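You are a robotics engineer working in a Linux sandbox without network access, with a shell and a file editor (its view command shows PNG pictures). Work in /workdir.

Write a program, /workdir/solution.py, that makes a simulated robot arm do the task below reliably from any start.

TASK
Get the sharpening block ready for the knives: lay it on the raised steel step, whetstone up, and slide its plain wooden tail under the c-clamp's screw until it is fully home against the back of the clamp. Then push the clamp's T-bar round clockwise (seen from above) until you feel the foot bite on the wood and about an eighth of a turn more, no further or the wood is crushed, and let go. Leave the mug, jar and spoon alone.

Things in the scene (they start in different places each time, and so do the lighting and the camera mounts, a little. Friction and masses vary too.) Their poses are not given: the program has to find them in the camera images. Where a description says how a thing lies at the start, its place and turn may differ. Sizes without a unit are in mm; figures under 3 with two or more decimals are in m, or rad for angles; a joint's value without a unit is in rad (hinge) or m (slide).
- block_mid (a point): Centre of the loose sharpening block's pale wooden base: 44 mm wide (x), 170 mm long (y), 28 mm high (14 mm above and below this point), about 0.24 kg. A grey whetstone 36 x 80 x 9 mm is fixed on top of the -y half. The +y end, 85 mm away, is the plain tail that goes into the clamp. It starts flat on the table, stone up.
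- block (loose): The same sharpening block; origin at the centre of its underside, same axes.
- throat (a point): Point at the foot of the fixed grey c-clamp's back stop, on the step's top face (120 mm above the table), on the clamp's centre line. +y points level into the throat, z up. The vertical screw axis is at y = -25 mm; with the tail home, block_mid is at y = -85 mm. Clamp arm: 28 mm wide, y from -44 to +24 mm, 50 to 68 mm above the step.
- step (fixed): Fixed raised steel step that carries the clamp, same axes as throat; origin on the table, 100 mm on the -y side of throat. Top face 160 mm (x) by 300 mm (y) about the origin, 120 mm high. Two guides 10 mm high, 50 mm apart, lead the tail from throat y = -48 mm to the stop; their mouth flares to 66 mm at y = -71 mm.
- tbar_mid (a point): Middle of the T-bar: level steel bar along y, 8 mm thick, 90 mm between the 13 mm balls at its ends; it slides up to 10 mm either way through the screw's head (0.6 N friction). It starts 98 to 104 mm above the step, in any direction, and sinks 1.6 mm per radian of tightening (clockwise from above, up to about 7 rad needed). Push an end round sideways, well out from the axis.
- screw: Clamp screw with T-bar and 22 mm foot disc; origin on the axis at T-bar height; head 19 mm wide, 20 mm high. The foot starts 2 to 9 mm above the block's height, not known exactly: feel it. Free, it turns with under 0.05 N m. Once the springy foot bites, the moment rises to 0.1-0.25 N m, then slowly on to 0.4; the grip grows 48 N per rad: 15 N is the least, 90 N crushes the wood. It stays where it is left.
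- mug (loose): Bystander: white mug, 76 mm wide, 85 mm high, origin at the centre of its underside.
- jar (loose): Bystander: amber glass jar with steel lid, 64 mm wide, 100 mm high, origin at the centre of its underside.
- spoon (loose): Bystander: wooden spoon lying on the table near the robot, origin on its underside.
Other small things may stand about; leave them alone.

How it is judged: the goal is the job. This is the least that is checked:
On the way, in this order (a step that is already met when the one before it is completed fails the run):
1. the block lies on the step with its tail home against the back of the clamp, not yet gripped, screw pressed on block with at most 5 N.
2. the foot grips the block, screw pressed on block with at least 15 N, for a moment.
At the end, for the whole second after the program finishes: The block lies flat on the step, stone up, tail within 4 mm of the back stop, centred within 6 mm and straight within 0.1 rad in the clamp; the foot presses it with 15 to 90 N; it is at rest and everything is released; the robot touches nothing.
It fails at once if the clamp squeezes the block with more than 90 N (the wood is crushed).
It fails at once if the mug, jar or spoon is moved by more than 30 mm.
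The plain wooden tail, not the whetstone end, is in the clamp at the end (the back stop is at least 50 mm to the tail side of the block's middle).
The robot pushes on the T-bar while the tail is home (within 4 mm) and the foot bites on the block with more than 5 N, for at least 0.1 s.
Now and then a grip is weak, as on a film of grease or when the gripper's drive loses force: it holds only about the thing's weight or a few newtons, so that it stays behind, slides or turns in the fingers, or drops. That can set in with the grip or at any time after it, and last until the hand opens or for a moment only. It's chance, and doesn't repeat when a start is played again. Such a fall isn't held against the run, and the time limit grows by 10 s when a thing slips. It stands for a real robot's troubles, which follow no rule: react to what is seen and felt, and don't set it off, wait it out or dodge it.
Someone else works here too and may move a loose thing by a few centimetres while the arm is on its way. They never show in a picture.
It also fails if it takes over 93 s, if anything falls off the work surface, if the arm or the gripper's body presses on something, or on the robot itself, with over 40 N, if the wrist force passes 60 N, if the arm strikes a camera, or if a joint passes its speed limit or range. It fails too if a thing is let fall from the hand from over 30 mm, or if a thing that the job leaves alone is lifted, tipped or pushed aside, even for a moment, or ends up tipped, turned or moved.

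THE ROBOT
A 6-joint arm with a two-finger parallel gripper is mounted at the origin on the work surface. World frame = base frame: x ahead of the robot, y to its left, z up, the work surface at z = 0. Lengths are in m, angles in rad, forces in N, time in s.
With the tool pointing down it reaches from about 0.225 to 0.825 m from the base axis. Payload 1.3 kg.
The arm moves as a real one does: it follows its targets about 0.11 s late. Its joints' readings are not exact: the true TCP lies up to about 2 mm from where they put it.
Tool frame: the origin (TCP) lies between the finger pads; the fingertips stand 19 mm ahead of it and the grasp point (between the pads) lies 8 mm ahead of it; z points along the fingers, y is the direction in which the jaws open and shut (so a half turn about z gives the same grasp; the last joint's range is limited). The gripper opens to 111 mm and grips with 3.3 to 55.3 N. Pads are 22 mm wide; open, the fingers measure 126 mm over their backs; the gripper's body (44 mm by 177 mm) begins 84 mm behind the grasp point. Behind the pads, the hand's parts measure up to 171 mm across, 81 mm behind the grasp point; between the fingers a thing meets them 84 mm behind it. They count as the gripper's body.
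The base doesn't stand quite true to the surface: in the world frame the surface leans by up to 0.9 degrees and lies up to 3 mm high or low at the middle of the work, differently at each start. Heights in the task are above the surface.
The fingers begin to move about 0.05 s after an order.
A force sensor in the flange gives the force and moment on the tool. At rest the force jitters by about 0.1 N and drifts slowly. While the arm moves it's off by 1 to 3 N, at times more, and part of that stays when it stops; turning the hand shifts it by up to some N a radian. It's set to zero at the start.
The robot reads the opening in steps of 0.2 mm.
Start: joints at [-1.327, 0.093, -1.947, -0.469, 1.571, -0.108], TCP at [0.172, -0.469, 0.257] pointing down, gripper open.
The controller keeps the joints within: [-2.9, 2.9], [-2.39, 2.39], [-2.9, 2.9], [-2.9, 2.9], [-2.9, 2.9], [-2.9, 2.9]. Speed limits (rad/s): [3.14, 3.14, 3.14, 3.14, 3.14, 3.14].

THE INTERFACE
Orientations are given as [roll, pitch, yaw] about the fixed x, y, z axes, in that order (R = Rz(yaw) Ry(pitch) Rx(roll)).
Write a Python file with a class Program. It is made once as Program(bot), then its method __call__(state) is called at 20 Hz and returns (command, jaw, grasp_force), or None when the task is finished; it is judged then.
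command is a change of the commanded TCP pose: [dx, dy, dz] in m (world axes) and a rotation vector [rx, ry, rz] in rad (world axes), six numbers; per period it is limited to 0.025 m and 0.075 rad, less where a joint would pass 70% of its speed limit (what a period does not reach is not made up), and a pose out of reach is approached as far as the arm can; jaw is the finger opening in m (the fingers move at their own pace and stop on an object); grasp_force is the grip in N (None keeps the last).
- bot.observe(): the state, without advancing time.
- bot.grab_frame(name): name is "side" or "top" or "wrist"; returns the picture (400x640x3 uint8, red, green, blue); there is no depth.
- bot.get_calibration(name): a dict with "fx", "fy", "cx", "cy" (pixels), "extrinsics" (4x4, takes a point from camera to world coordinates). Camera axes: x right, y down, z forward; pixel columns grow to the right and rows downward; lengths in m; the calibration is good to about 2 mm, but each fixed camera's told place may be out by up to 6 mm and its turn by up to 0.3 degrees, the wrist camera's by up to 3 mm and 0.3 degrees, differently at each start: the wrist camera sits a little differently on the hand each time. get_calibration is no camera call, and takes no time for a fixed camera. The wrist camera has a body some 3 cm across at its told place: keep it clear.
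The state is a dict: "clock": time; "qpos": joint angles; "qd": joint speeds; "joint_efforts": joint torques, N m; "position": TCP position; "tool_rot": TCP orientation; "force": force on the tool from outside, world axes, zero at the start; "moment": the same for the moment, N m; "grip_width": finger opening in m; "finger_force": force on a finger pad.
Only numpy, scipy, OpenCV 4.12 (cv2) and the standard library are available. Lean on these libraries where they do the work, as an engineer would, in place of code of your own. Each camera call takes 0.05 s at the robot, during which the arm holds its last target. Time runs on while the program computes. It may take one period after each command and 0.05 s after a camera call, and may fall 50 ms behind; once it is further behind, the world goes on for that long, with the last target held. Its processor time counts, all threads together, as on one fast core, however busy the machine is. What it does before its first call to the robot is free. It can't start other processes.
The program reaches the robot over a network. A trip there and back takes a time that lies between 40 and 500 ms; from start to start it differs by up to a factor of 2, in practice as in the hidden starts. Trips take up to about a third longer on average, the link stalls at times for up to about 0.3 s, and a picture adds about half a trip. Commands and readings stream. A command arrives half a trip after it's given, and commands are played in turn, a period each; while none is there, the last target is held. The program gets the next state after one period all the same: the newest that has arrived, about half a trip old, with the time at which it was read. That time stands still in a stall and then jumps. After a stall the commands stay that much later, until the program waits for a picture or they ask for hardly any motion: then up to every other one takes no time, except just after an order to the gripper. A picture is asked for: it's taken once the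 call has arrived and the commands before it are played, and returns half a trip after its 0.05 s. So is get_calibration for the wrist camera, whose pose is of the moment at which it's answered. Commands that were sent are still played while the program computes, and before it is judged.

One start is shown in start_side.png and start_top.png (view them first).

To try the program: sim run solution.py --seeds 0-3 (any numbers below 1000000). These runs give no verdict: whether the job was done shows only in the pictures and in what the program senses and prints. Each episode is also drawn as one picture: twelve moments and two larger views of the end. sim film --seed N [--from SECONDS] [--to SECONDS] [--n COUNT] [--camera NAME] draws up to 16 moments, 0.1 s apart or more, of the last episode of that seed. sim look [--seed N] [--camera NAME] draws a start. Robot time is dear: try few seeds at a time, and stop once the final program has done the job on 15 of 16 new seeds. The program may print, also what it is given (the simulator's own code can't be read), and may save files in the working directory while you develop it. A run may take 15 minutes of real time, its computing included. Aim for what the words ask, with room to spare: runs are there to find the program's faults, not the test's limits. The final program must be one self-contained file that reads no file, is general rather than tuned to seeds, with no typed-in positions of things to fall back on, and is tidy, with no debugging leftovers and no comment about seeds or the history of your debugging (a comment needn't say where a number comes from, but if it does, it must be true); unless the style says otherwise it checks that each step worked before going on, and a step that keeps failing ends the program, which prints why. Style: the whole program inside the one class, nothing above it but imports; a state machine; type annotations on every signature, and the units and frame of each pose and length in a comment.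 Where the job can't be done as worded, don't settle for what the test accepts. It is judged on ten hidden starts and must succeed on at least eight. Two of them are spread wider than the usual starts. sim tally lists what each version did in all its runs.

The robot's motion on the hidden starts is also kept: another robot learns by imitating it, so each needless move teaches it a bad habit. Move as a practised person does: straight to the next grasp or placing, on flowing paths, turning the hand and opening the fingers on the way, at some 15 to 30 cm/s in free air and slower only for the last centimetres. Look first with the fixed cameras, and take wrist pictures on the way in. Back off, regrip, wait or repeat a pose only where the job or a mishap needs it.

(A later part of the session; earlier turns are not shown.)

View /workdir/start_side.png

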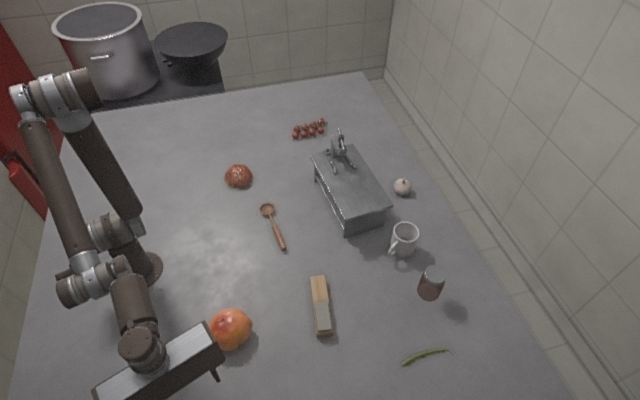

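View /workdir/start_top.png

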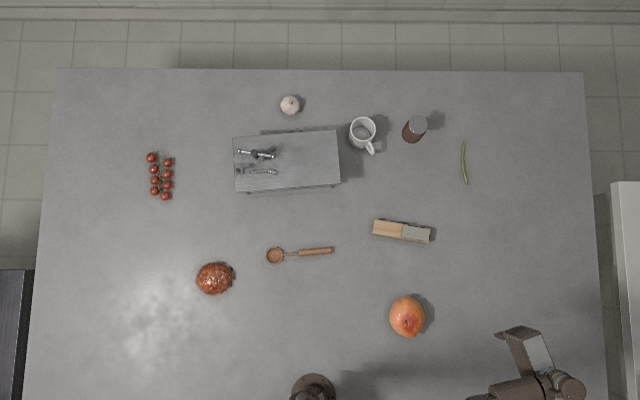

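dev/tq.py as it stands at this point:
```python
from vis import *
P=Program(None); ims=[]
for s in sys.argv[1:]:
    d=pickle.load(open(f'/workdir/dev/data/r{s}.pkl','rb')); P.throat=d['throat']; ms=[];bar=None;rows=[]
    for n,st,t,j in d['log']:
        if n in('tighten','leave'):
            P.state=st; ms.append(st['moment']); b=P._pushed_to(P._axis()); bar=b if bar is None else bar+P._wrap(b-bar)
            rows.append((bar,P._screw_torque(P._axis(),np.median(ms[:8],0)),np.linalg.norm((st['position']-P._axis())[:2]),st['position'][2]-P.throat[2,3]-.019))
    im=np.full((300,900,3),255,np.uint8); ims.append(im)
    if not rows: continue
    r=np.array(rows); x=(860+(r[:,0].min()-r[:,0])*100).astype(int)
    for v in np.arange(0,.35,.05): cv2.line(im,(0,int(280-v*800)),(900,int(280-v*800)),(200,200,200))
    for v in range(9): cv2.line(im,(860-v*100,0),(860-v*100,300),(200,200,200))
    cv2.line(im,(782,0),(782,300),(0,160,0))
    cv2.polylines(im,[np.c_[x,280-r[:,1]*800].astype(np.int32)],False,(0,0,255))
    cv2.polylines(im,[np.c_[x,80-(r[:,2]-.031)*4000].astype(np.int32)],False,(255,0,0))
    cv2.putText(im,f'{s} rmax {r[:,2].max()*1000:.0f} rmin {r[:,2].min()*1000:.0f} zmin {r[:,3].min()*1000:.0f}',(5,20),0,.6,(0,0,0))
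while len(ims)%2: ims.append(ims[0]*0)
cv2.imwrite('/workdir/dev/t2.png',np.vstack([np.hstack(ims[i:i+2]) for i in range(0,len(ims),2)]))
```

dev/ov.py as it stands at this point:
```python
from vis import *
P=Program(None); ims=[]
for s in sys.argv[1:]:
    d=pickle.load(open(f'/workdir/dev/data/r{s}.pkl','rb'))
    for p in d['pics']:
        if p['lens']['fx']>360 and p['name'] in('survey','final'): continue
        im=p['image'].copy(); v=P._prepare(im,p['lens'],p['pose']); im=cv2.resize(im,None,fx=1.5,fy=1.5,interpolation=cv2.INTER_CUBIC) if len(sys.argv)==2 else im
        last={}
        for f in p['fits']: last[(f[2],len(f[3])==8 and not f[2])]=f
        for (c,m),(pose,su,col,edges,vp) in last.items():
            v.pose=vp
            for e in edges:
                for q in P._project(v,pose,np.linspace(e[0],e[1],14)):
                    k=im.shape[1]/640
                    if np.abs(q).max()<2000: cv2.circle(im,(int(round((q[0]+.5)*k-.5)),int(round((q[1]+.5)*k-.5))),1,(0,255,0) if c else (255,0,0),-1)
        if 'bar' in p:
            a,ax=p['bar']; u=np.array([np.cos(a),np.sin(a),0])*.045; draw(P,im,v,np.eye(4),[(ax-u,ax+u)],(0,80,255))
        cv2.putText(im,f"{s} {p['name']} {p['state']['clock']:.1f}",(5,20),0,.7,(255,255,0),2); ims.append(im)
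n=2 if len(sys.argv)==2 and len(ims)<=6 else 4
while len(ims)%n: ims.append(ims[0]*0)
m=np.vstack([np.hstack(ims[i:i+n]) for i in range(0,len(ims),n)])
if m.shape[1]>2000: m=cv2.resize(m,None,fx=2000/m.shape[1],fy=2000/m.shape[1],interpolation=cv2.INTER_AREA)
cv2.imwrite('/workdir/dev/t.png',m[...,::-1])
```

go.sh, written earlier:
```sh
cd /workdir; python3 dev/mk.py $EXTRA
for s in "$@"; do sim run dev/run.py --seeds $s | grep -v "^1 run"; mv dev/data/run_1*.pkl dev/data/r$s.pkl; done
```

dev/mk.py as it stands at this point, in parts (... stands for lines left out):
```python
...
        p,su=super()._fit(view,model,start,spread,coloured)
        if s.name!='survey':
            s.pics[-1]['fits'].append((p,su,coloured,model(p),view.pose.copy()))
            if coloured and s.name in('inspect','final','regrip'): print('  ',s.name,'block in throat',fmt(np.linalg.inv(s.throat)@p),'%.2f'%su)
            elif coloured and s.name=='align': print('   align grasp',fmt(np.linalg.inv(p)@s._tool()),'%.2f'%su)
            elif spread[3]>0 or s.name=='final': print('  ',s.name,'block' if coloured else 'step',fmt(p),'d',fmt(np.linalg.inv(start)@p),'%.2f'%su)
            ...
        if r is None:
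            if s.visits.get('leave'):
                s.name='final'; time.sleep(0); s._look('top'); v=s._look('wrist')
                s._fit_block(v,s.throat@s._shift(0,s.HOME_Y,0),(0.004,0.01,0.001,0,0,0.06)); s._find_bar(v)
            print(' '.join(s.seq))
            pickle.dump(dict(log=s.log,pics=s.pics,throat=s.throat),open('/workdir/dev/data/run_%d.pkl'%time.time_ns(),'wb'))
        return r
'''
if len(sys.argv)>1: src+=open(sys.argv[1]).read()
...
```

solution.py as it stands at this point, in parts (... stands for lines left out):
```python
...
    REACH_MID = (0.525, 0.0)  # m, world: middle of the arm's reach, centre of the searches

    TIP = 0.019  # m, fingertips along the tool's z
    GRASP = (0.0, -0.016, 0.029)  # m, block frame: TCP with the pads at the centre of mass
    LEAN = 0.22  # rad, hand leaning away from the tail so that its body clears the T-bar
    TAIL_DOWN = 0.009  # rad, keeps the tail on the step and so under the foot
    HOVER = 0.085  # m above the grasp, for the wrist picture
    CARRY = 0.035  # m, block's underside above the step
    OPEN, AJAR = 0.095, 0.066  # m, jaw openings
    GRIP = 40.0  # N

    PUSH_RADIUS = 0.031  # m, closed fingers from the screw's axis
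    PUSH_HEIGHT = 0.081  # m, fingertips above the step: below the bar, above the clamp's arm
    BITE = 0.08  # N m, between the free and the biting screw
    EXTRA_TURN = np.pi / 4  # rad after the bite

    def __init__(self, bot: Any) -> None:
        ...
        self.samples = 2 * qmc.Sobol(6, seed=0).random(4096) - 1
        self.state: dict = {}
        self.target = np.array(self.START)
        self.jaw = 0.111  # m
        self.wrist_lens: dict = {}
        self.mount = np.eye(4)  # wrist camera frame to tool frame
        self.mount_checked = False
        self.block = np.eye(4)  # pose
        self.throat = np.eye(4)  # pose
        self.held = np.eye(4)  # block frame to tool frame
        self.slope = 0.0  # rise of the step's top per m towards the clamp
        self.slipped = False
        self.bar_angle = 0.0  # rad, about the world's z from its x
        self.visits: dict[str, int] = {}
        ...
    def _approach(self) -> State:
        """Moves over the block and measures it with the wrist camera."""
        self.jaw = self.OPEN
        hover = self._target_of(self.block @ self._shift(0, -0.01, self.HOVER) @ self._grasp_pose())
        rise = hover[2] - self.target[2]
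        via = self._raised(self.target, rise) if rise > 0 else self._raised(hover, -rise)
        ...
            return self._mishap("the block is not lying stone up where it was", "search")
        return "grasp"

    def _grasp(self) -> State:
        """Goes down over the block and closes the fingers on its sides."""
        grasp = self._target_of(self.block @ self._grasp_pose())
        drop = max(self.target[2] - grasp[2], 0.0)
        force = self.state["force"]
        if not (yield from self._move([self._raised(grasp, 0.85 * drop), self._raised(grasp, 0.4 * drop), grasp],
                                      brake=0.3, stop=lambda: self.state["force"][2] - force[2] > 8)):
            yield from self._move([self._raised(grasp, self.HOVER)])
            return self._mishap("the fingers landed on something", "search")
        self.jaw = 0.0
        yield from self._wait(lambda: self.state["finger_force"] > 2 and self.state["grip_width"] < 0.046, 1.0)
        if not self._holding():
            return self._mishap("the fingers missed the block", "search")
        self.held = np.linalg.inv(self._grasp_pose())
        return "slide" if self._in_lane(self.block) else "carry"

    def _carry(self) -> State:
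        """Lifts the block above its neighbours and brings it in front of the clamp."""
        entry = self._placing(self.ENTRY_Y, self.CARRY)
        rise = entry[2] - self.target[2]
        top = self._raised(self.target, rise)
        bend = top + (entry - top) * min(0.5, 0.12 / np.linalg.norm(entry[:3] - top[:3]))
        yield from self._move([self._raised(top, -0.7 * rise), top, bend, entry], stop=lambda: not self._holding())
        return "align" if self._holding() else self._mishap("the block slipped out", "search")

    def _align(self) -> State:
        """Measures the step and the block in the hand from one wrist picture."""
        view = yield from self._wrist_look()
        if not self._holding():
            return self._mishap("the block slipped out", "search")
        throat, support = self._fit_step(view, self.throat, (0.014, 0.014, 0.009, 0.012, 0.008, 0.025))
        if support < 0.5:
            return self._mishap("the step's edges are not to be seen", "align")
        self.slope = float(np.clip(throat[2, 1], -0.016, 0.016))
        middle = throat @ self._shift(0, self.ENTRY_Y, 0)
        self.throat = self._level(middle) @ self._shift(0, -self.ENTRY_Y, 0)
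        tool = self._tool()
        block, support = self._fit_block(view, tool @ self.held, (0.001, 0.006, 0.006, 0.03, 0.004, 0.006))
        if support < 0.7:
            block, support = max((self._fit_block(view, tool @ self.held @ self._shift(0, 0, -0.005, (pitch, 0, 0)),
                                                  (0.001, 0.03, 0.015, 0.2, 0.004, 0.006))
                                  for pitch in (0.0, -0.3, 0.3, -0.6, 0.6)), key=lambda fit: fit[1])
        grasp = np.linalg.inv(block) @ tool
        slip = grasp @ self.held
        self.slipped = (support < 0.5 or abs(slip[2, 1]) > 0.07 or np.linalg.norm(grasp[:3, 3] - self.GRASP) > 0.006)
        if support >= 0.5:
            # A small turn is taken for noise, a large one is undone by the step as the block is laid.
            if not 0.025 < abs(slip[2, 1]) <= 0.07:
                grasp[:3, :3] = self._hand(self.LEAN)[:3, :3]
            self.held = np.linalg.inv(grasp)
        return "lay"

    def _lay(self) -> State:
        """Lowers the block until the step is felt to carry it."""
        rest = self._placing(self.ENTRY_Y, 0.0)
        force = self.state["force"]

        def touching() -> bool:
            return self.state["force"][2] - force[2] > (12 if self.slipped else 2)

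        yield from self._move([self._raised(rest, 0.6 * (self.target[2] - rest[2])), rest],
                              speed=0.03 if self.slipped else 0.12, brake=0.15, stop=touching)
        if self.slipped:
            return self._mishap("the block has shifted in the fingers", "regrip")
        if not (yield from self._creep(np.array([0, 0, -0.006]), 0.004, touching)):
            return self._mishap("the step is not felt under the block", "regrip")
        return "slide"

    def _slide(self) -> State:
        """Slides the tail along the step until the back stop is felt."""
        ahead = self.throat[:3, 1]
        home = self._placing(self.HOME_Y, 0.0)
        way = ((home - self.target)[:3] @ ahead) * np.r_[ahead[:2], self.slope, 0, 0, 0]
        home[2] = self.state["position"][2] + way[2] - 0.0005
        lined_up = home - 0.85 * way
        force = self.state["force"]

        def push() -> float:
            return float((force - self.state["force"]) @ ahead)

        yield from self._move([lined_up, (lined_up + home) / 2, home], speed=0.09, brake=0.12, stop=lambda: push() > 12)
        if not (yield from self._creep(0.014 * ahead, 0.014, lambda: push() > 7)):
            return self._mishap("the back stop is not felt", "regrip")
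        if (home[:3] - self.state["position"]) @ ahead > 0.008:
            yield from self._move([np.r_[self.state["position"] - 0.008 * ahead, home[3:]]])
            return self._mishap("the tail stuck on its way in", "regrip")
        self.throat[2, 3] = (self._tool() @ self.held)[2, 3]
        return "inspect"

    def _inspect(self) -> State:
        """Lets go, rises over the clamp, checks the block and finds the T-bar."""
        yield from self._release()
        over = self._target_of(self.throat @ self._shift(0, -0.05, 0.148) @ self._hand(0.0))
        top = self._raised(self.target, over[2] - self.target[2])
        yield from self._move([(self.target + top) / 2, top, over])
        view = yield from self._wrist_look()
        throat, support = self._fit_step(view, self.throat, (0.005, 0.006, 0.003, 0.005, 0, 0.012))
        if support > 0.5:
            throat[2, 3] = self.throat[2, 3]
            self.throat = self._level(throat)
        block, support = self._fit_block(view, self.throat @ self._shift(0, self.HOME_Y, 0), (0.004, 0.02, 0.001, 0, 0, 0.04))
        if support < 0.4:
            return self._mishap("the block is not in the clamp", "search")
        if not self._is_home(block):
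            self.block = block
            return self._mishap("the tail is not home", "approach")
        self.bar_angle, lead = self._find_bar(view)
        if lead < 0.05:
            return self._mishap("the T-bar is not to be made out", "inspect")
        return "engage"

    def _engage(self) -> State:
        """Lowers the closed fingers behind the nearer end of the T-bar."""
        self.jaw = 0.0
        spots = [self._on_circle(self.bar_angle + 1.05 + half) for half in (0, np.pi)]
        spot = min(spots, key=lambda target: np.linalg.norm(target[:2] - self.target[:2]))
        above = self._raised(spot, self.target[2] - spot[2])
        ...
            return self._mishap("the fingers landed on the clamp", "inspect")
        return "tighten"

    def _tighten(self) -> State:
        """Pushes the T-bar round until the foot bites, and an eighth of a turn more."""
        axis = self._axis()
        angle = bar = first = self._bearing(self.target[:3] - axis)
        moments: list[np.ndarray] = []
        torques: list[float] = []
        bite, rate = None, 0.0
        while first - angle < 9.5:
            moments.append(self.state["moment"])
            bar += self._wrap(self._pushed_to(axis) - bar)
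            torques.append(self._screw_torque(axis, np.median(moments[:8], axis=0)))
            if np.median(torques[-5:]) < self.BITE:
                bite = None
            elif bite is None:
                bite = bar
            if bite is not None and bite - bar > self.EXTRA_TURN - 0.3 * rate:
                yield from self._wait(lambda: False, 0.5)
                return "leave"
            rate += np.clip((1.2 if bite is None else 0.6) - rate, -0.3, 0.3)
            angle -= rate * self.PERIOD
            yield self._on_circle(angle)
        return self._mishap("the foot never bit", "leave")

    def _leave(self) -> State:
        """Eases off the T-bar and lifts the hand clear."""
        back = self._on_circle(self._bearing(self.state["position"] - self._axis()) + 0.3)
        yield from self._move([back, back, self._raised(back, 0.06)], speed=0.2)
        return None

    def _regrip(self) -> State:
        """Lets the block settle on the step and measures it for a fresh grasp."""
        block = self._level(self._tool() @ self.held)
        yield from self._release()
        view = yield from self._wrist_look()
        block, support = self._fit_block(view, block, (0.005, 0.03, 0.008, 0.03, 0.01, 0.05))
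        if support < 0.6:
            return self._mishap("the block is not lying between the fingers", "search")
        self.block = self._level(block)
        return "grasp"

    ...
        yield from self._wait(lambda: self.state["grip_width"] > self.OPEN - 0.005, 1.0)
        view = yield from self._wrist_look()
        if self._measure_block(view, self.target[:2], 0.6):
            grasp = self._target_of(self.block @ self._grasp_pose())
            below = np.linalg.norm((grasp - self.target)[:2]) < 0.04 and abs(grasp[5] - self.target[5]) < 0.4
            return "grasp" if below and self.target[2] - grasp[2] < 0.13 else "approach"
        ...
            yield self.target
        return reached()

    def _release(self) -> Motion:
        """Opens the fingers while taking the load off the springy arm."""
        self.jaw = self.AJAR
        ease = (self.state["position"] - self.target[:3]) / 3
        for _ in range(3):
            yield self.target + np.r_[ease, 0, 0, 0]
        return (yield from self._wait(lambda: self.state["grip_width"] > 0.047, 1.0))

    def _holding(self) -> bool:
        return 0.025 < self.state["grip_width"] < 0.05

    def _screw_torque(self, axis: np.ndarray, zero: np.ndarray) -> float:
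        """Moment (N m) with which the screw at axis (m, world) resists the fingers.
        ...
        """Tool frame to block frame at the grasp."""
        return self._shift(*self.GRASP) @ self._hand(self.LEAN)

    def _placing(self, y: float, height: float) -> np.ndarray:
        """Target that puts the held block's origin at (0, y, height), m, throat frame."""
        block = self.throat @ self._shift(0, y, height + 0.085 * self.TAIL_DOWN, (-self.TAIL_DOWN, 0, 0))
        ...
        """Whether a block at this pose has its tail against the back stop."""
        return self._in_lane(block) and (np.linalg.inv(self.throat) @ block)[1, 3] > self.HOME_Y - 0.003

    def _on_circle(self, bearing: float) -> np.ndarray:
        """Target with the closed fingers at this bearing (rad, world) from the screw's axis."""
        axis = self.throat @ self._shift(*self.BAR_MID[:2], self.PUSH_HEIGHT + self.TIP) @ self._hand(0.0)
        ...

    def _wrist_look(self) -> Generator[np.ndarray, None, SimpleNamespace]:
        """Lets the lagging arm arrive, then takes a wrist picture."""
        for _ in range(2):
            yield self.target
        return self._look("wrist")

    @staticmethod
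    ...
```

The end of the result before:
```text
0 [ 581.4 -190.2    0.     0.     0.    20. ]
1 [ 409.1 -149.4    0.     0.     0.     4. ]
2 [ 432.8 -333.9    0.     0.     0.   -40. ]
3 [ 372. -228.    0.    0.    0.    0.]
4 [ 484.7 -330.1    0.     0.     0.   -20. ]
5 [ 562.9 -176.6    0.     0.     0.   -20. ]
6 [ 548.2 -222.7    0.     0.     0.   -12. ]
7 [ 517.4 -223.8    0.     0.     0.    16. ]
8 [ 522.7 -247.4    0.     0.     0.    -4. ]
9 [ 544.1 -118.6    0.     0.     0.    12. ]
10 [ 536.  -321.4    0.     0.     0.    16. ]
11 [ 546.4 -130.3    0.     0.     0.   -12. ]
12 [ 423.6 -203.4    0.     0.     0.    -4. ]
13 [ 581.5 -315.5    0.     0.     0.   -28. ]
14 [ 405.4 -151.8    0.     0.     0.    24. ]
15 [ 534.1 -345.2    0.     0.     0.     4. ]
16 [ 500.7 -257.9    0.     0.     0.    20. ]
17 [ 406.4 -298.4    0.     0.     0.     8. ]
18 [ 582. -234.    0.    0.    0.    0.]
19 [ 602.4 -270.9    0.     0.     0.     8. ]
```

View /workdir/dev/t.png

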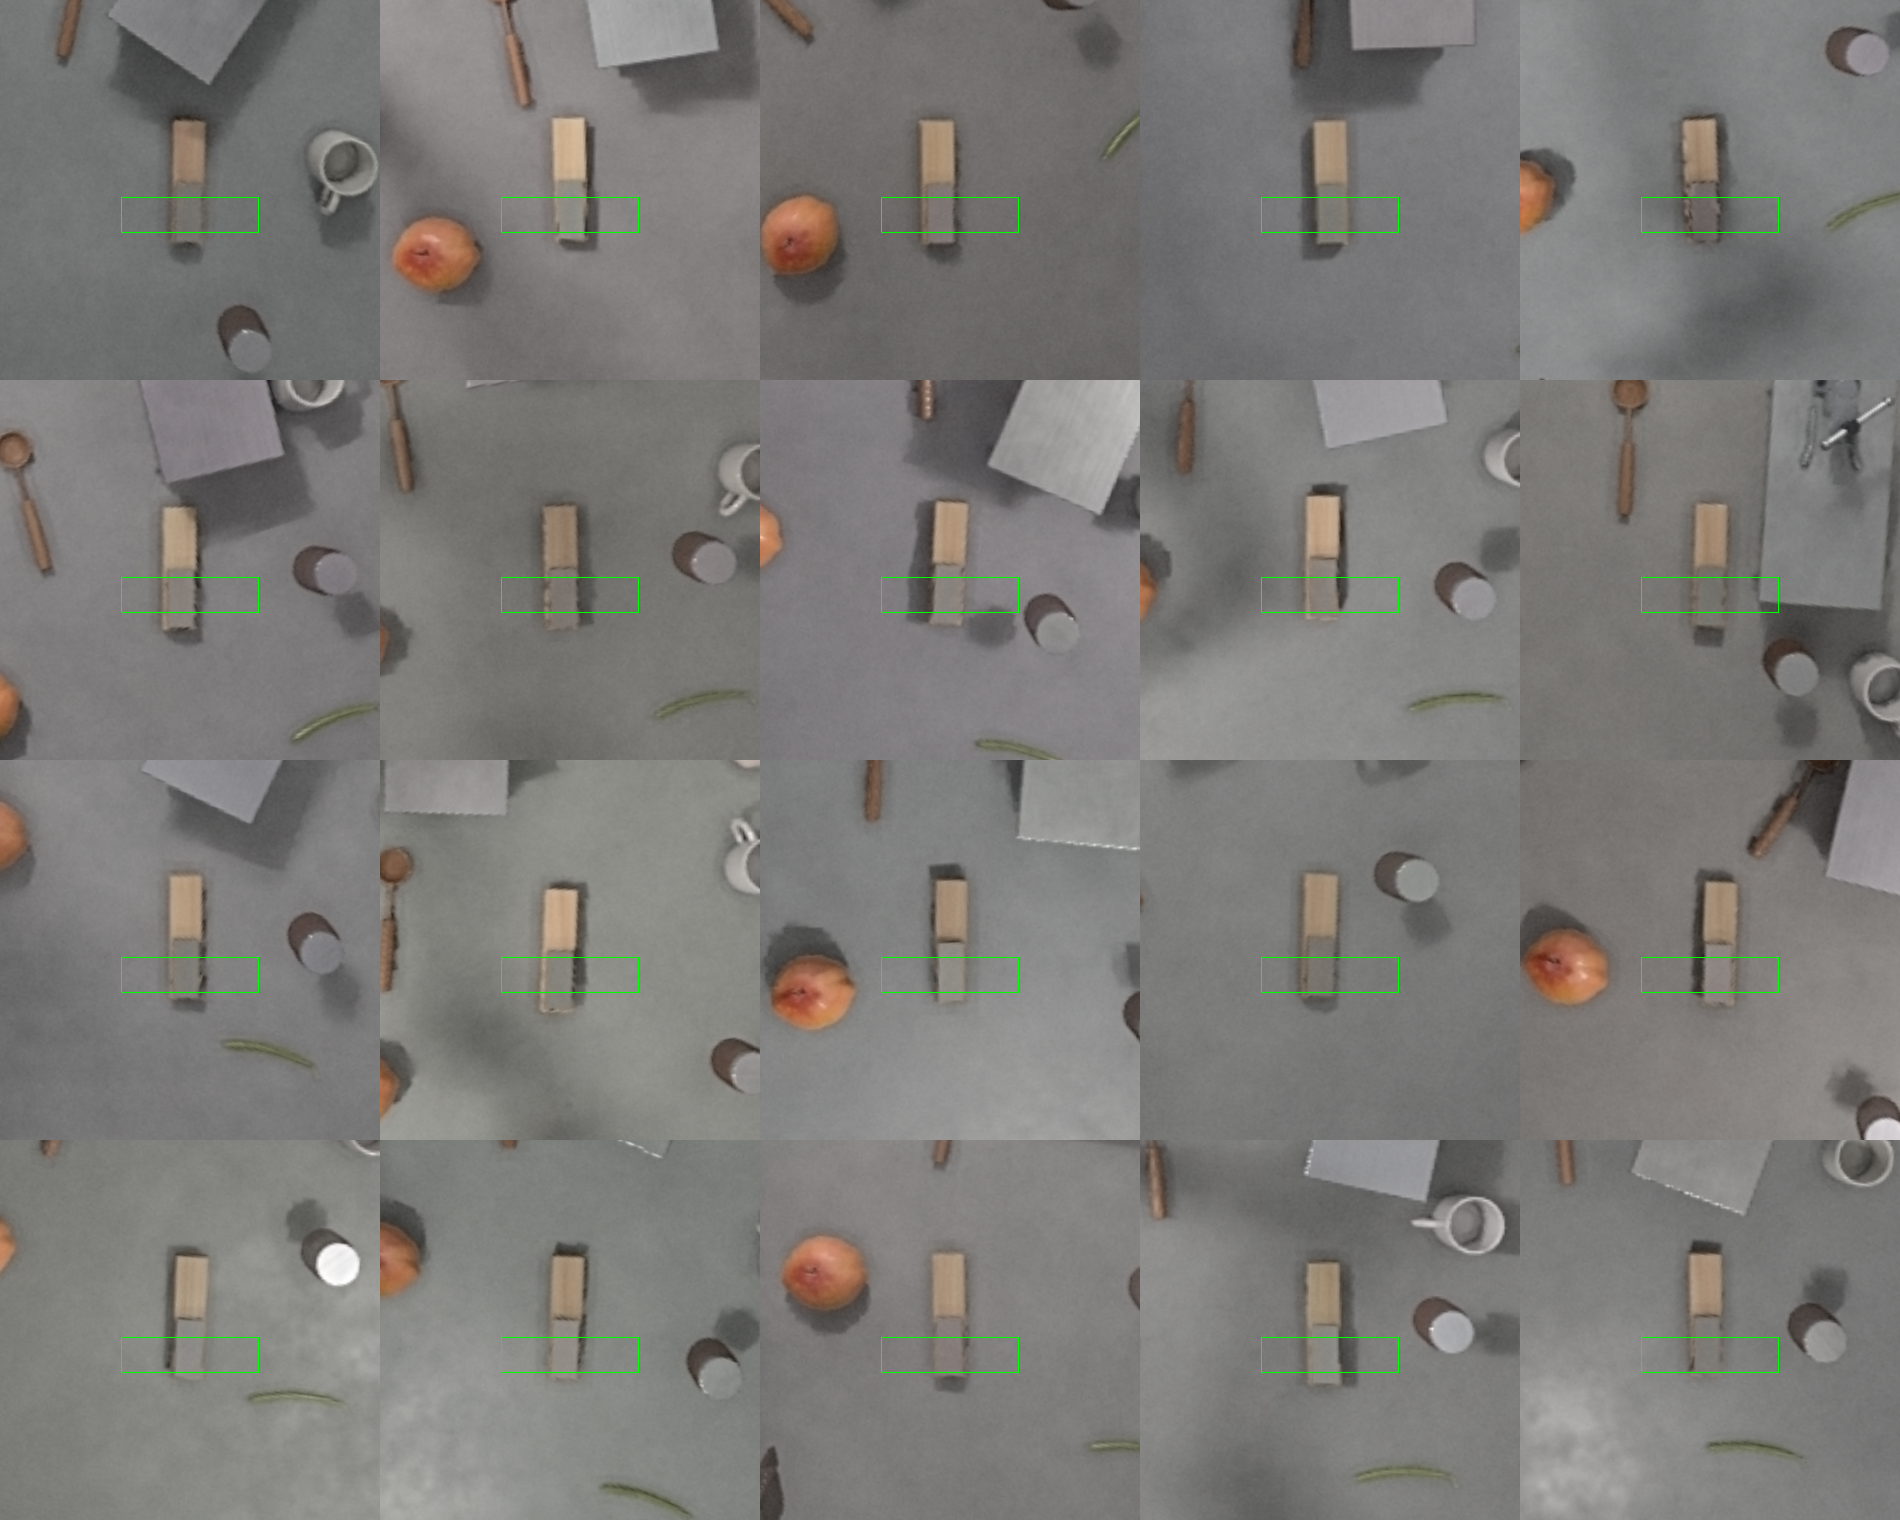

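```bash
cd /workdir; python3 - <<'E'
s=open('solution.py').read()
def rep(a,b):
    global s
    assert s.count(a)==1,(a,s.count(a)); s=s.replace(a,b)
def body(name,nxt,text):
    global s
    a=s.index("    def %s("%name); b=s.index(nxt,a+10); s=s[:a]+text+s[b:]
rep("(0.0, -0.016, 0.029)","(0.0, -0.016, 0.030)")
rep("LEAN = 0.22","LEAN = 0.18")
rep("PUSH_RADIUS = 0.031","PUSH_RADIUS = 0.030")
rep("    BITE = 0.08  # N m, between the free and the biting screw\n","    FREE_TORQUE = (0.04, 0.065)  # N m, range felt while the free screw is pushed round\n    BITE_RISE = 0.027  # N m above the free torque\n")
rep("        self.slope = 0.0  # rise of the step's top per m towards the clamp\n","")
rep("        self.held = np.eye(4)  # block frame to tool frame\n","        self.held = np.eye(4)  # block frame to tool frame\n")
rep("self._shift(0, -0.01, self.HOVER) @ self._grasp_pose())","self._shift(0, -0.01, self.HOVER) @ self._choose_grasp())")
body("_grasp","    def _carry",'''    def _grasp(self) -> State:
        """Goes down over the block and closes the fingers on its sides."""
        choice = self._choose_grasp()
        self.jaw = min(self.jaw + 2 * abs(choice[0, 3]), self.WIDEST)
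        grasp = self._target_of(self.block @ choice)
        drop = max(self.target[2] - grasp[2], 0.0)
        force = self.state["force"]
        if not (yield from self._move([self._raised(grasp, 0.85 * drop), self._raised(grasp, 0.4 * drop), grasp],
                                      brake=0.3, stop=lambda: self.state["force"][2] - force[2] > 8)):
            yield from self._move([self._raised(grasp, self.HOVER)])
            return self._mishap("the hand landed on something", "search")
        self.jaw = 0.0
        yield from self._wait(lambda: self.state["finger_force"] > 2 and self.state["grip_width"] < 0.046, 1.2)
        if not self._holding():
            return self._mishap("the fingers missed the block", "search")
        choice[0, 3] = 0.0  # the closing fingers have centred the block
        self.held = np.linalg.inv(choice)
        return "slide" if self._in_lane(self.block) else "carry"

''')
body("_align","    def _inspect",'''    def _align(self) -> State:
        """Measures the step and the block in the hand from one wrist picture."""
        view = yield from self._wrist_look()
        if not self._holding():
            return self._mishap("the block slipped out", "search")
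        throat, support = self._fit_step(view, self.throat, (0.014, 0.014, 0.009, 0.012, 0.008, 0.025))
        if support < 0.5:
            return self._mishap("the step's edges are not to be seen", "align")
        self.throat = self._level(throat @ self._shift(0, self.ENTRY_Y, 0)) @ self._shift(0, -self.ENTRY_Y, 0)

        tool, taken = self._tool(), np.linalg.inv(self.held)
        block, support = self._fit_block(view, tool @ self.held, (0.001, 0.006, 0.006, 0.03, 0.004, 0.006))
        if support < 0.8:
            turned = [tool @ self.held @ self._shift(0, 0, -0.005, (pitch, 0, 0)) for pitch in (0, -0.3, 0.3, -0.6, 0.6)]
            fits = [self._fit_block(view, pose, (0.001, 0.03, 0.015, 0.2, 0.004, 0.006)) for pose in turned]
            block, support = max([(block, support), *fits], key=lambda fit: fit[1])
        grasp = np.linalg.inv(block) @ tool
        turn = abs((grasp @ self.held)[2, 1])
        self.slipped = support < 0.5 or turn > 0.07 or np.linalg.norm(grasp[:3, 3] - taken[:3, 3]) > 0.009
        if support >= 0.5:
            # A slight turn is measuring noise, and a large one is undone by the step as the block is laid.
            if not 0.025 < turn <= 0.07:
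                grasp[:3, :3] = taken[:3, :3]
            self.held = np.linalg.inv(grasp)
        return "lay"

    def _lay(self) -> State:
        """Lowers the block until the step is felt to carry it."""
        rest = self._placing(self.ENTRY_Y, -0.001)
        force = self.state["force"]

        def touching() -> bool:
            return self.state["force"][2] - force[2] > (12 if self.slipped else 2)

        yield from self._move([self._raised(rest, 0.6 * (self.target[2] - rest[2])), rest],
                              speed=0.04 if self.slipped else 0.12, brake=0.15, stop=touching)
        if self.slipped:
            return self._mishap("the block has shifted in the fingers", "regrip")
        if not (yield from self._creep(np.array([0, 0, -0.006]), 0.004, touching)):
            return self._mishap("the step is not felt under the block", "regrip")
        return "slide"

    def _slide(self) -> State:
        """Slides the tail along the step until the back stop is felt."""
        ahead = self.throat[:3, 1]
        home = self._placing(self.HOME_Y, 0.0)
        home[2] = self.state["position"][2] - 0.001

        def push() -> float:
            return -float(self.state["force"] @ ahead)

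        def short() -> float:
            return float((home[:3] - self.state["position"]) @ ahead)

        way = max(short(), 0.0) * np.r_[ahead, 0, 0, 0]
        idle = push()
        yield from self._move([home - 0.85 * way, home - 0.4 * way, home], speed=0.09, brake=0.12,
                              stop=lambda: push() > idle + 12)
        sliding = min(push(), idle + 6)
        yield from self._creep(0.03 * ahead, 0.012, lambda: push() > sliding + 3.5 or short() < -0.008)
        if push() <= sliding + 3.5:
            return self._mishap("the back stop is not felt", "regrip")
        if short() > 0.008:
            yield from self._move([np.r_[self.state["position"] - 0.01 * ahead, home[3:]]])
            return self._mishap("the tail stuck on its way in", "regrip")
        self.throat[2, 3] = (self._tool() @ self.held)[2, 3]
        return "inspect"

''')
body("_inspect","    def _engage",'''    def _inspect(self) -> State:
        """Lets go, rises over the clamp, checks the block and finds the T-bar."""
        yield from self._release()
        over = self._target_of(self.throat @ self._shift(0, -0.05, 0.148) @ self._hand(0.0))
        top = np.r_[self.target[:2], over[2:]]
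        yield from self._move([self._raised(self.target, 0.4 * (top[2] - self.target[2])), top, over])
        view = yield from self._wrist_look()
        throat, support = self._fit_step(view, self.throat, (0.005, 0.006, 0.003, 0.005, 0, 0.012))
        if support < 0.5:
            return self._mishap("the step's edges are not to be seen", "inspect")
        self.throat = self._level(throat, self.throat[2, 3])
        block, support = self._fit_block(view, throat @ self._shift(0, self.HOME_Y, 0), (0.004, 0.02, 0.002, 0, 0, 0.04))
        if support < 0.4:
            return self._mishap("the block is not in the clamp", "search")
        self.block = self.throat @ np.linalg.inv(throat) @ block
        if not self._in_lane(self.block) or (np.linalg.inv(throat) @ block)[1, 3] < self.HOME_Y - 0.0035:
            return self._mishap("the tail is not home", "approach")
        self.bar_angle, lead = self._find_bar(view)
        if lead < 0.05:
            return self._mishap("the T-bar is not to be made out", "inspect")
        return "engage"

''')
body("_tighten","    def _leave",'''    def _tighten(self) -> State:
        """Pushes the T-bar round until the foot bites, and an eighth of a turn more.

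        The bar chatters on the fingers, so the torque above the free level is summed up:
        the bite lies where that sum last left zero.
        """
        axis = self._axis()
        angle = self._bearing(self.target[:3] - axis)  # rad, world: commanded bearing of the fingers
        bar = bite = first = angle - self.LEAD_IN  # rad, world, unwound: bearings of the bar
        moments: list[np.ndarray] = []
        free = [self.FREE_TORQUE[1]] * 5
        excess, rate, clock = 0.0, 0.0, -1.0
        for _ in range(round(20 / self.PERIOD)):
            if self.state["clock"] > clock:
                clock = self.state["clock"]
                moments.append(self.state["moment"])
                torque = self._screw_torque(axis, np.median(moments[:8], axis=0))
                bar += self._wrap(self._pushed_to(axis) - bar)
                rise = torque - np.clip(np.median(free), *self.FREE_TORQUE) - self.BITE_RISE
                excess = max(excess + np.clip(rise, -0.04, 0.05), 0.0)
                if excess == 0:
                    bite = bar
                    if bar < first - 0.2:
                        free.append(torque)
            to_go = self.EXTRA_TURN - (bite - bar)
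            ahead = self._wrap(self._bearing(self.state["position"] - axis) - angle)  # commanded, not yet seen
            if excess > 0.15 and to_go < 0.08:
                print(f"The foot bit after {first - bite:.1f} rad and was tightened by an eighth of a turn.")
                return "leave"
            if first - bar > 8.5:
                return self._mishap("the foot never bit, giving up", "leave")
            wanted = 1.3 if excess < 0.12 else np.clip(3 * (to_go - ahead) + 0.8, 0.4, 1.0)
            rate += np.clip((wanted if ahead < 1.1 else 0.0) - rate, -0.3, 0.3)
            angle -= rate * self.PERIOD
            yield self._on_circle(angle)
        return self._mishap("the screw will not turn, giving up", "leave")

''')
rep("self.bar_angle + 1.05 + half","self.bar_angle + self.LEAD_IN + half")
rep("    FREE_TORQUE =","    LEAD_IN = 1.05  # rad, from the bar back to where the fingers are lowered\n    FREE_TORQUE =")
rep("OPEN, AJAR = 0.095, 0.066","WIDEST, OPEN, AJAR = 0.111, 0.095, 0.066")
rep("self.jaw = 0.111  # m","self.jaw = self.WIDEST")
rep("self._target_of(self.block @ self._grasp_pose())\n            below","self._target_of(self.block @ self._choose_grasp())\n            below")
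body("_level","    def _hand",'''    def _level(self, pose: np.ndarray, height: Optional[float] = None) -> np.ndarray:
        """The pose without its tilt, and at another height (m, world) if one is given."""
        return self._shift(*pose[:2, 3], pose[2, 3] if height is None else height,
                           (0, 0, self._bearing(pose[:3, 1]) - np.pi / 2))

''')
body("_grasp_pose","    def _placing",'''    def _choose_grasp(self) -> np.ndarray:
        """Tool frame to block frame for a grasp at which the hand clears the step.

        Beside the step the hand stands off sideways, so that the closing fingers draw the
        block out, or takes it further from the tail.
        """
        usual = self._shift(*self.GRASP) @ self._hand(self.LEAN)
        if self._over_step(self.block[:3, 3]):
            return usual
        body = [(x, y, -0.073) for x in (-0.022, 0.022) for y in np.linspace(-0.089, 0.089, 19)]  # m, tool frame
        to_throat = np.linalg.inv(self.throat) @ self.block
        low, high = np.min(self.STEP_TOP, axis=0)[:2], np.max(self.STEP_TOP, axis=0)[:2]

        def cost(offset: tuple[float, float]) -> float:
            points = self._apply(to_throat @ self._shift(*offset, 0) @ usual, np.array(body))[:, :2]
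            outside = np.maximum(low - points, points - high)
            gap = np.min(np.linalg.norm(np.maximum(outside, 0), axis=1) + np.minimum(outside.max(axis=1), 0))
            return 20 * max(0.014 - gap, 0) + np.hypot(*offset)

        offsets = itertools.product(np.linspace(-0.025, 0.025, 11), np.linspace(0, -0.05, 11))  # m, block frame
        return self._shift(*min(offsets, key=cost), 0) @ usual

''')
body("_is_home","    def _on_circle","")
body("_release","    def _holding",'''    def _release(self) -> Motion:
        """Takes the load off the springy arm and opens the fingers."""
        if self.jaw == self.AJAR:
            return True
        ease = (self.state["position"] - self.target[:3]) / 2
        for _ in range(2):
            yield self.target + np.r_[ease, 0, 0, 0]
        self.jaw = self.AJAR
        return (yield from self._wait(lambda: self.state["grip_width"] > 0.045, 1.0))

''')
rep("""        for _ in range(2):
            yield self.target
        return self._look""","""        for _ in range(3):
            yield self.target
        return self._look""")
open('solution.py','w').write(s)
m=open('dev/mk.py').read()
m=m.replace("""            if coloured and s.name in('inspect','final','regrip'): print('  ',s.name,'block in throat',fmt(np.linalg.inv(s.throat)@p),'%.2f'%su)""","""            if coloured and s.name in('inspect','final'): print('  ',s.name,'block in throat',fmt(np.linalg.inv(start@s._shift(0,.085,0))@p),'%.2f'%su)
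            elif coloured and s.name=='regrip': print('  ',s.name,'block in throat',fmt(np.linalg.inv(s.throat)@p),'%.2f'%su)""")
m=m.replace("s._fit_block(v,s.throat@s._shift(0,s.HOME_Y,0),(0.004,0.01,0.001,0,0,0.06))","th=s._fit_step(v,s.throat,(0.005, 0.006, 0.003, 0.005, 0, 0.012))[0]; s._fit_block(v,th@s._shift(0,s.HOME_Y,0),(0.004,0.01,0.002,0,0,0.06))")
m=m.replace("print(' '.join(s.seq))","""print(' '.join(s.seq))
            ff=[(round(st['clock'],1),round(st['finger_force'])) for n,st,t,j in s.log[3:] if n in('carry','align','lay','slide') and st['finger_force']<25]
            if len(ff)>1: print('   low pad force',ff[1],ff[-1],len(ff))""")
open('dev/mk.py','w').write(m)
E
bash dev/go.sh 9 7 13 14; python3 dev/tq.py 9 7 13 14;  python3 dev/ov.py 9 7 13 14
```

View /workdir/dev/t2.png

View /workdir/dev/t.png

```text
seed 9: ran (20.28 s, 0.53 s of it while the program computed)
  peaks (forces smoothed over 0.04 s; joint_speed as a share of its limit): {'wrist_N': 9.96, 'joint_speed': 0.3}; upsets: ['block was moved 22 mm at 2.7 s']
  printed:
       mount [-0.0, 2.0, 0.3, -0.0, 0.0, -0.0] 1.00
       approach block [524.4, -136.2, 1.9, -0.3, 0.0, 10.3] d [-1.9, 1.9, 1.9, -0.3, 0.0, -1.7] 0.94
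       align step [663.4, 13.2, 116.3, 0.1, 1.8, 7.8] d [1.2, -0.7, -3.7, 0.1, 1.8, -0.3] 1.00
       align grasp [0.0, -54.5, 33.4, -180.0, 11.4, -89.7] 1.00
       inspect step [660.9, 11.0, 112.8, -0.1, 0.0, 7.9] d [-2.8, -1.8, -3.1, -0.1, 0.0, 0.1] 0.92
       inspect block in throat [2.9, -86.2, 4.1, 0.0, 0.0, -0.0] 0.93
       bar 0.79 lead 0.29
    The foot bit after 3.7 rad and was tightened by an eighth of a turn.
       final step [662.6, 4.9, 113.2, 0.2, -0.0, 8.3] d [0.8, -6.3, -2.7, 0.2, -0.0, 0.4] 0.92
       final block in throat [2.8, -87.4, 6.5, 0.0, 0.0, 0.2] 0.84
       bar 2.88 lead 0.08
    approach@0.4 grasp@3.5 carry@5.1 align@6.7 lay@7.0 slide@8.2 inspect@10.7 engage@12.5 tighten@13.4 leave@17.7 None@18.5
seed 9 drawn, picture: /workdir/pics/film_30_9.png
seed 7: ran (24.84 s, 0.59 s of it while the program computed)
  peaks (forces smoothed over 0.04 s; joint_speed as a share of its limit): {'wrist_N': 14.48, 'joint_speed': 0.45}
  printed:
       mount [-0.0, 0.2, 0.7, 0.0, 0.0, -0.0] 1.00
       approach block [519.7, -225.3, 0.9, 0.6, -0.1, 12.9] d [1.9, -2.0, 0.9, 0.6, -0.1, 0.9] 0.97
    5.5 s: the block slipped out -> search
       search block [515.2, -224.4, -0.6, -0.3, -0.5, 12.4] d [1.3, -0.6, -0.6, -0.3, -0.5, 0.4] 0.87
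       align step [622.5, 61.5, 121.3, 0.9, 0.2, -7.7] d [1.4, 2.1, 1.3, 0.9, 0.2, -0.1] 1.00
       align grasp [-0.2, -16.3, 31.7, 180.0, 9.4, -90.1] 0.92
       inspect step [621.6, 60.9, 119.0, 0.5, 0.0, -7.9] d [-0.8, -0.7, -3.3, 0.5, 0.0, -0.2] 0.96
       inspect block in throat [1.5, -88.4, 4.3, 0.0, 0.0, 0.0] 0.83
       bar 0.73 lead 0.49
    The foot bit after 5.1 rad and was tightened by an eighth of a turn.
       final step [621.2, 61.9, 120.4, 1.6, -0.0, -7.6] d [-0.5, 0.9, -1.8, 1.6, -0.0, 0.3] 0.98
       final block in throat [1.2, -86.3, 5.9, 0.0, 0.0, 0.6] 0.87
       bar 1.15 lead 0.33
    approach@0.4 grasp@3.3 carry@4.9 search@5.5 grasp@6.7 carry@8.4 align@10.2 lay@10.6 slide@11.8 inspect@13.9 engage@15.9 tighten@16.9 leave@22.2 None@23.0
       low pad force (5.2, 6) (5.5, 0) 8
seed 7 drawn, picture: /workdir/pics/film_31_7.png
seed 13: ran (21.24 s, 0.56 s of it while the program computed)
  peaks (forces smoothed over 0.04 s; joint_speed as a share of its limit): {'wrist_N': 17.28, 'joint_speed': 0.38}; upsets: ['block was moved 32 mm at 2.3 s']
  printed:
       mount [-0.1, 2.3, 0.4, -0.0, 0.0, 0.0] 1.00
       approach block [560.7, -341.3, -2.0, -0.2, -0.1, -29.7] d [2.1, 0.1, -2.0, -0.2, -0.1, 2.3] 0.99
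       align step [604.7, 182.9, 117.6, 0.1, 2.2, -7.0] d [-1.3, -0.1, -2.4, 0.1, 2.2, 0.1] 1.00
       align grasp [0.0, -17.6, 30.4, -179.9, 10.7, -89.8] 0.92
       inspect step [602.7, 181.3, 115.3, -0.0, 0.0, -7.0] d [-1.8, -1.9, -4.1, -0.0, 0.0, 0.1] 0.94
       inspect block in throat [3.2, -87.2, 4.4, 0.0, 0.0, 0.4] 0.93
       bar 0.63 lead 0.34
    The foot bit after 3.9 rad and was tightened by an eighth of a turn.
       final step [601.0, 184.5, 116.6, 0.2, -0.0, -6.8] d [-2.0, 3.0, -2.9, 0.2, -0.0, 0.2] 0.94
       final block in throat [3.7, -87.3, 5.1, 0.0, 0.0, 0.3] 0.91
       bar 2.36 lead 0.36
    approach@0.5 grasp@3.4 carry@5.1 align@7.7 lay@8.2 slide@9.2 inspect@11.4 engage@13.1 tighten@14.1 leave@18.6 None@19.4
seed 13 drawn, picture: /workdir/pics/film_32_13.png
seed 14: ran (19.99 s, 0.55 s of it while the program computed)
  peaks (forces smoothed over 0.04 s; joint_speed as a share of its limit): {'wrist_N': 10.88, 'joint_speed': 0.32}
  printed:
       mount [-1.2, 1.6, 0.5, 0.0, 0.0, -0.0] 1.00
       approach block [409.6, -152.3, -1.9, -0.2, -0.4, 21.5] d [0.8, -2.0, -1.9, -0.2, -0.4, 1.5] 0.93
       align step [551.8, 151.9, 118.0, 0.1, 1.8, 10.3] d [1.7, 1.3, -2.0, 0.1, 1.8, 0.0] 0.97
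       align grasp [0.0, -16.6, 29.6, 180.0, 11.0, -90.0] 1.00
       inspect step [549.5, 153.0, 114.7, -0.2, -0.0, 10.2] d [-2.0, 1.5, -3.4, -0.2, -0.0, -0.2] 0.92
       inspect block in throat [1.9, -88.1, 3.8, 0.0, 0.0, 0.1] 0.84
       bar 0.31 lead 0.49
    The foot bit after 3.5 rad and was tightened by an eighth of a turn.
       final step [546.9, 159.0, 114.7, 0.0, -0.0, 10.4] d [-1.5, 6.3, -3.3, 0.0, -0.0, 0.2] 0.98
       final block in throat [2.0, -87.0, 4.6, 0.0, 0.0, 0.6] 0.85
       bar 2.62 lead 0.34
    approach@0.5 grasp@3.2 carry@4.8 align@6.8 lay@7.2 slide@8.3 inspect@10.3 engage@12.0 tighten@13.0 leave@17.4 None@18.2
seed 14 drawn, picture: /workdir/pics/film_33_14.png
```

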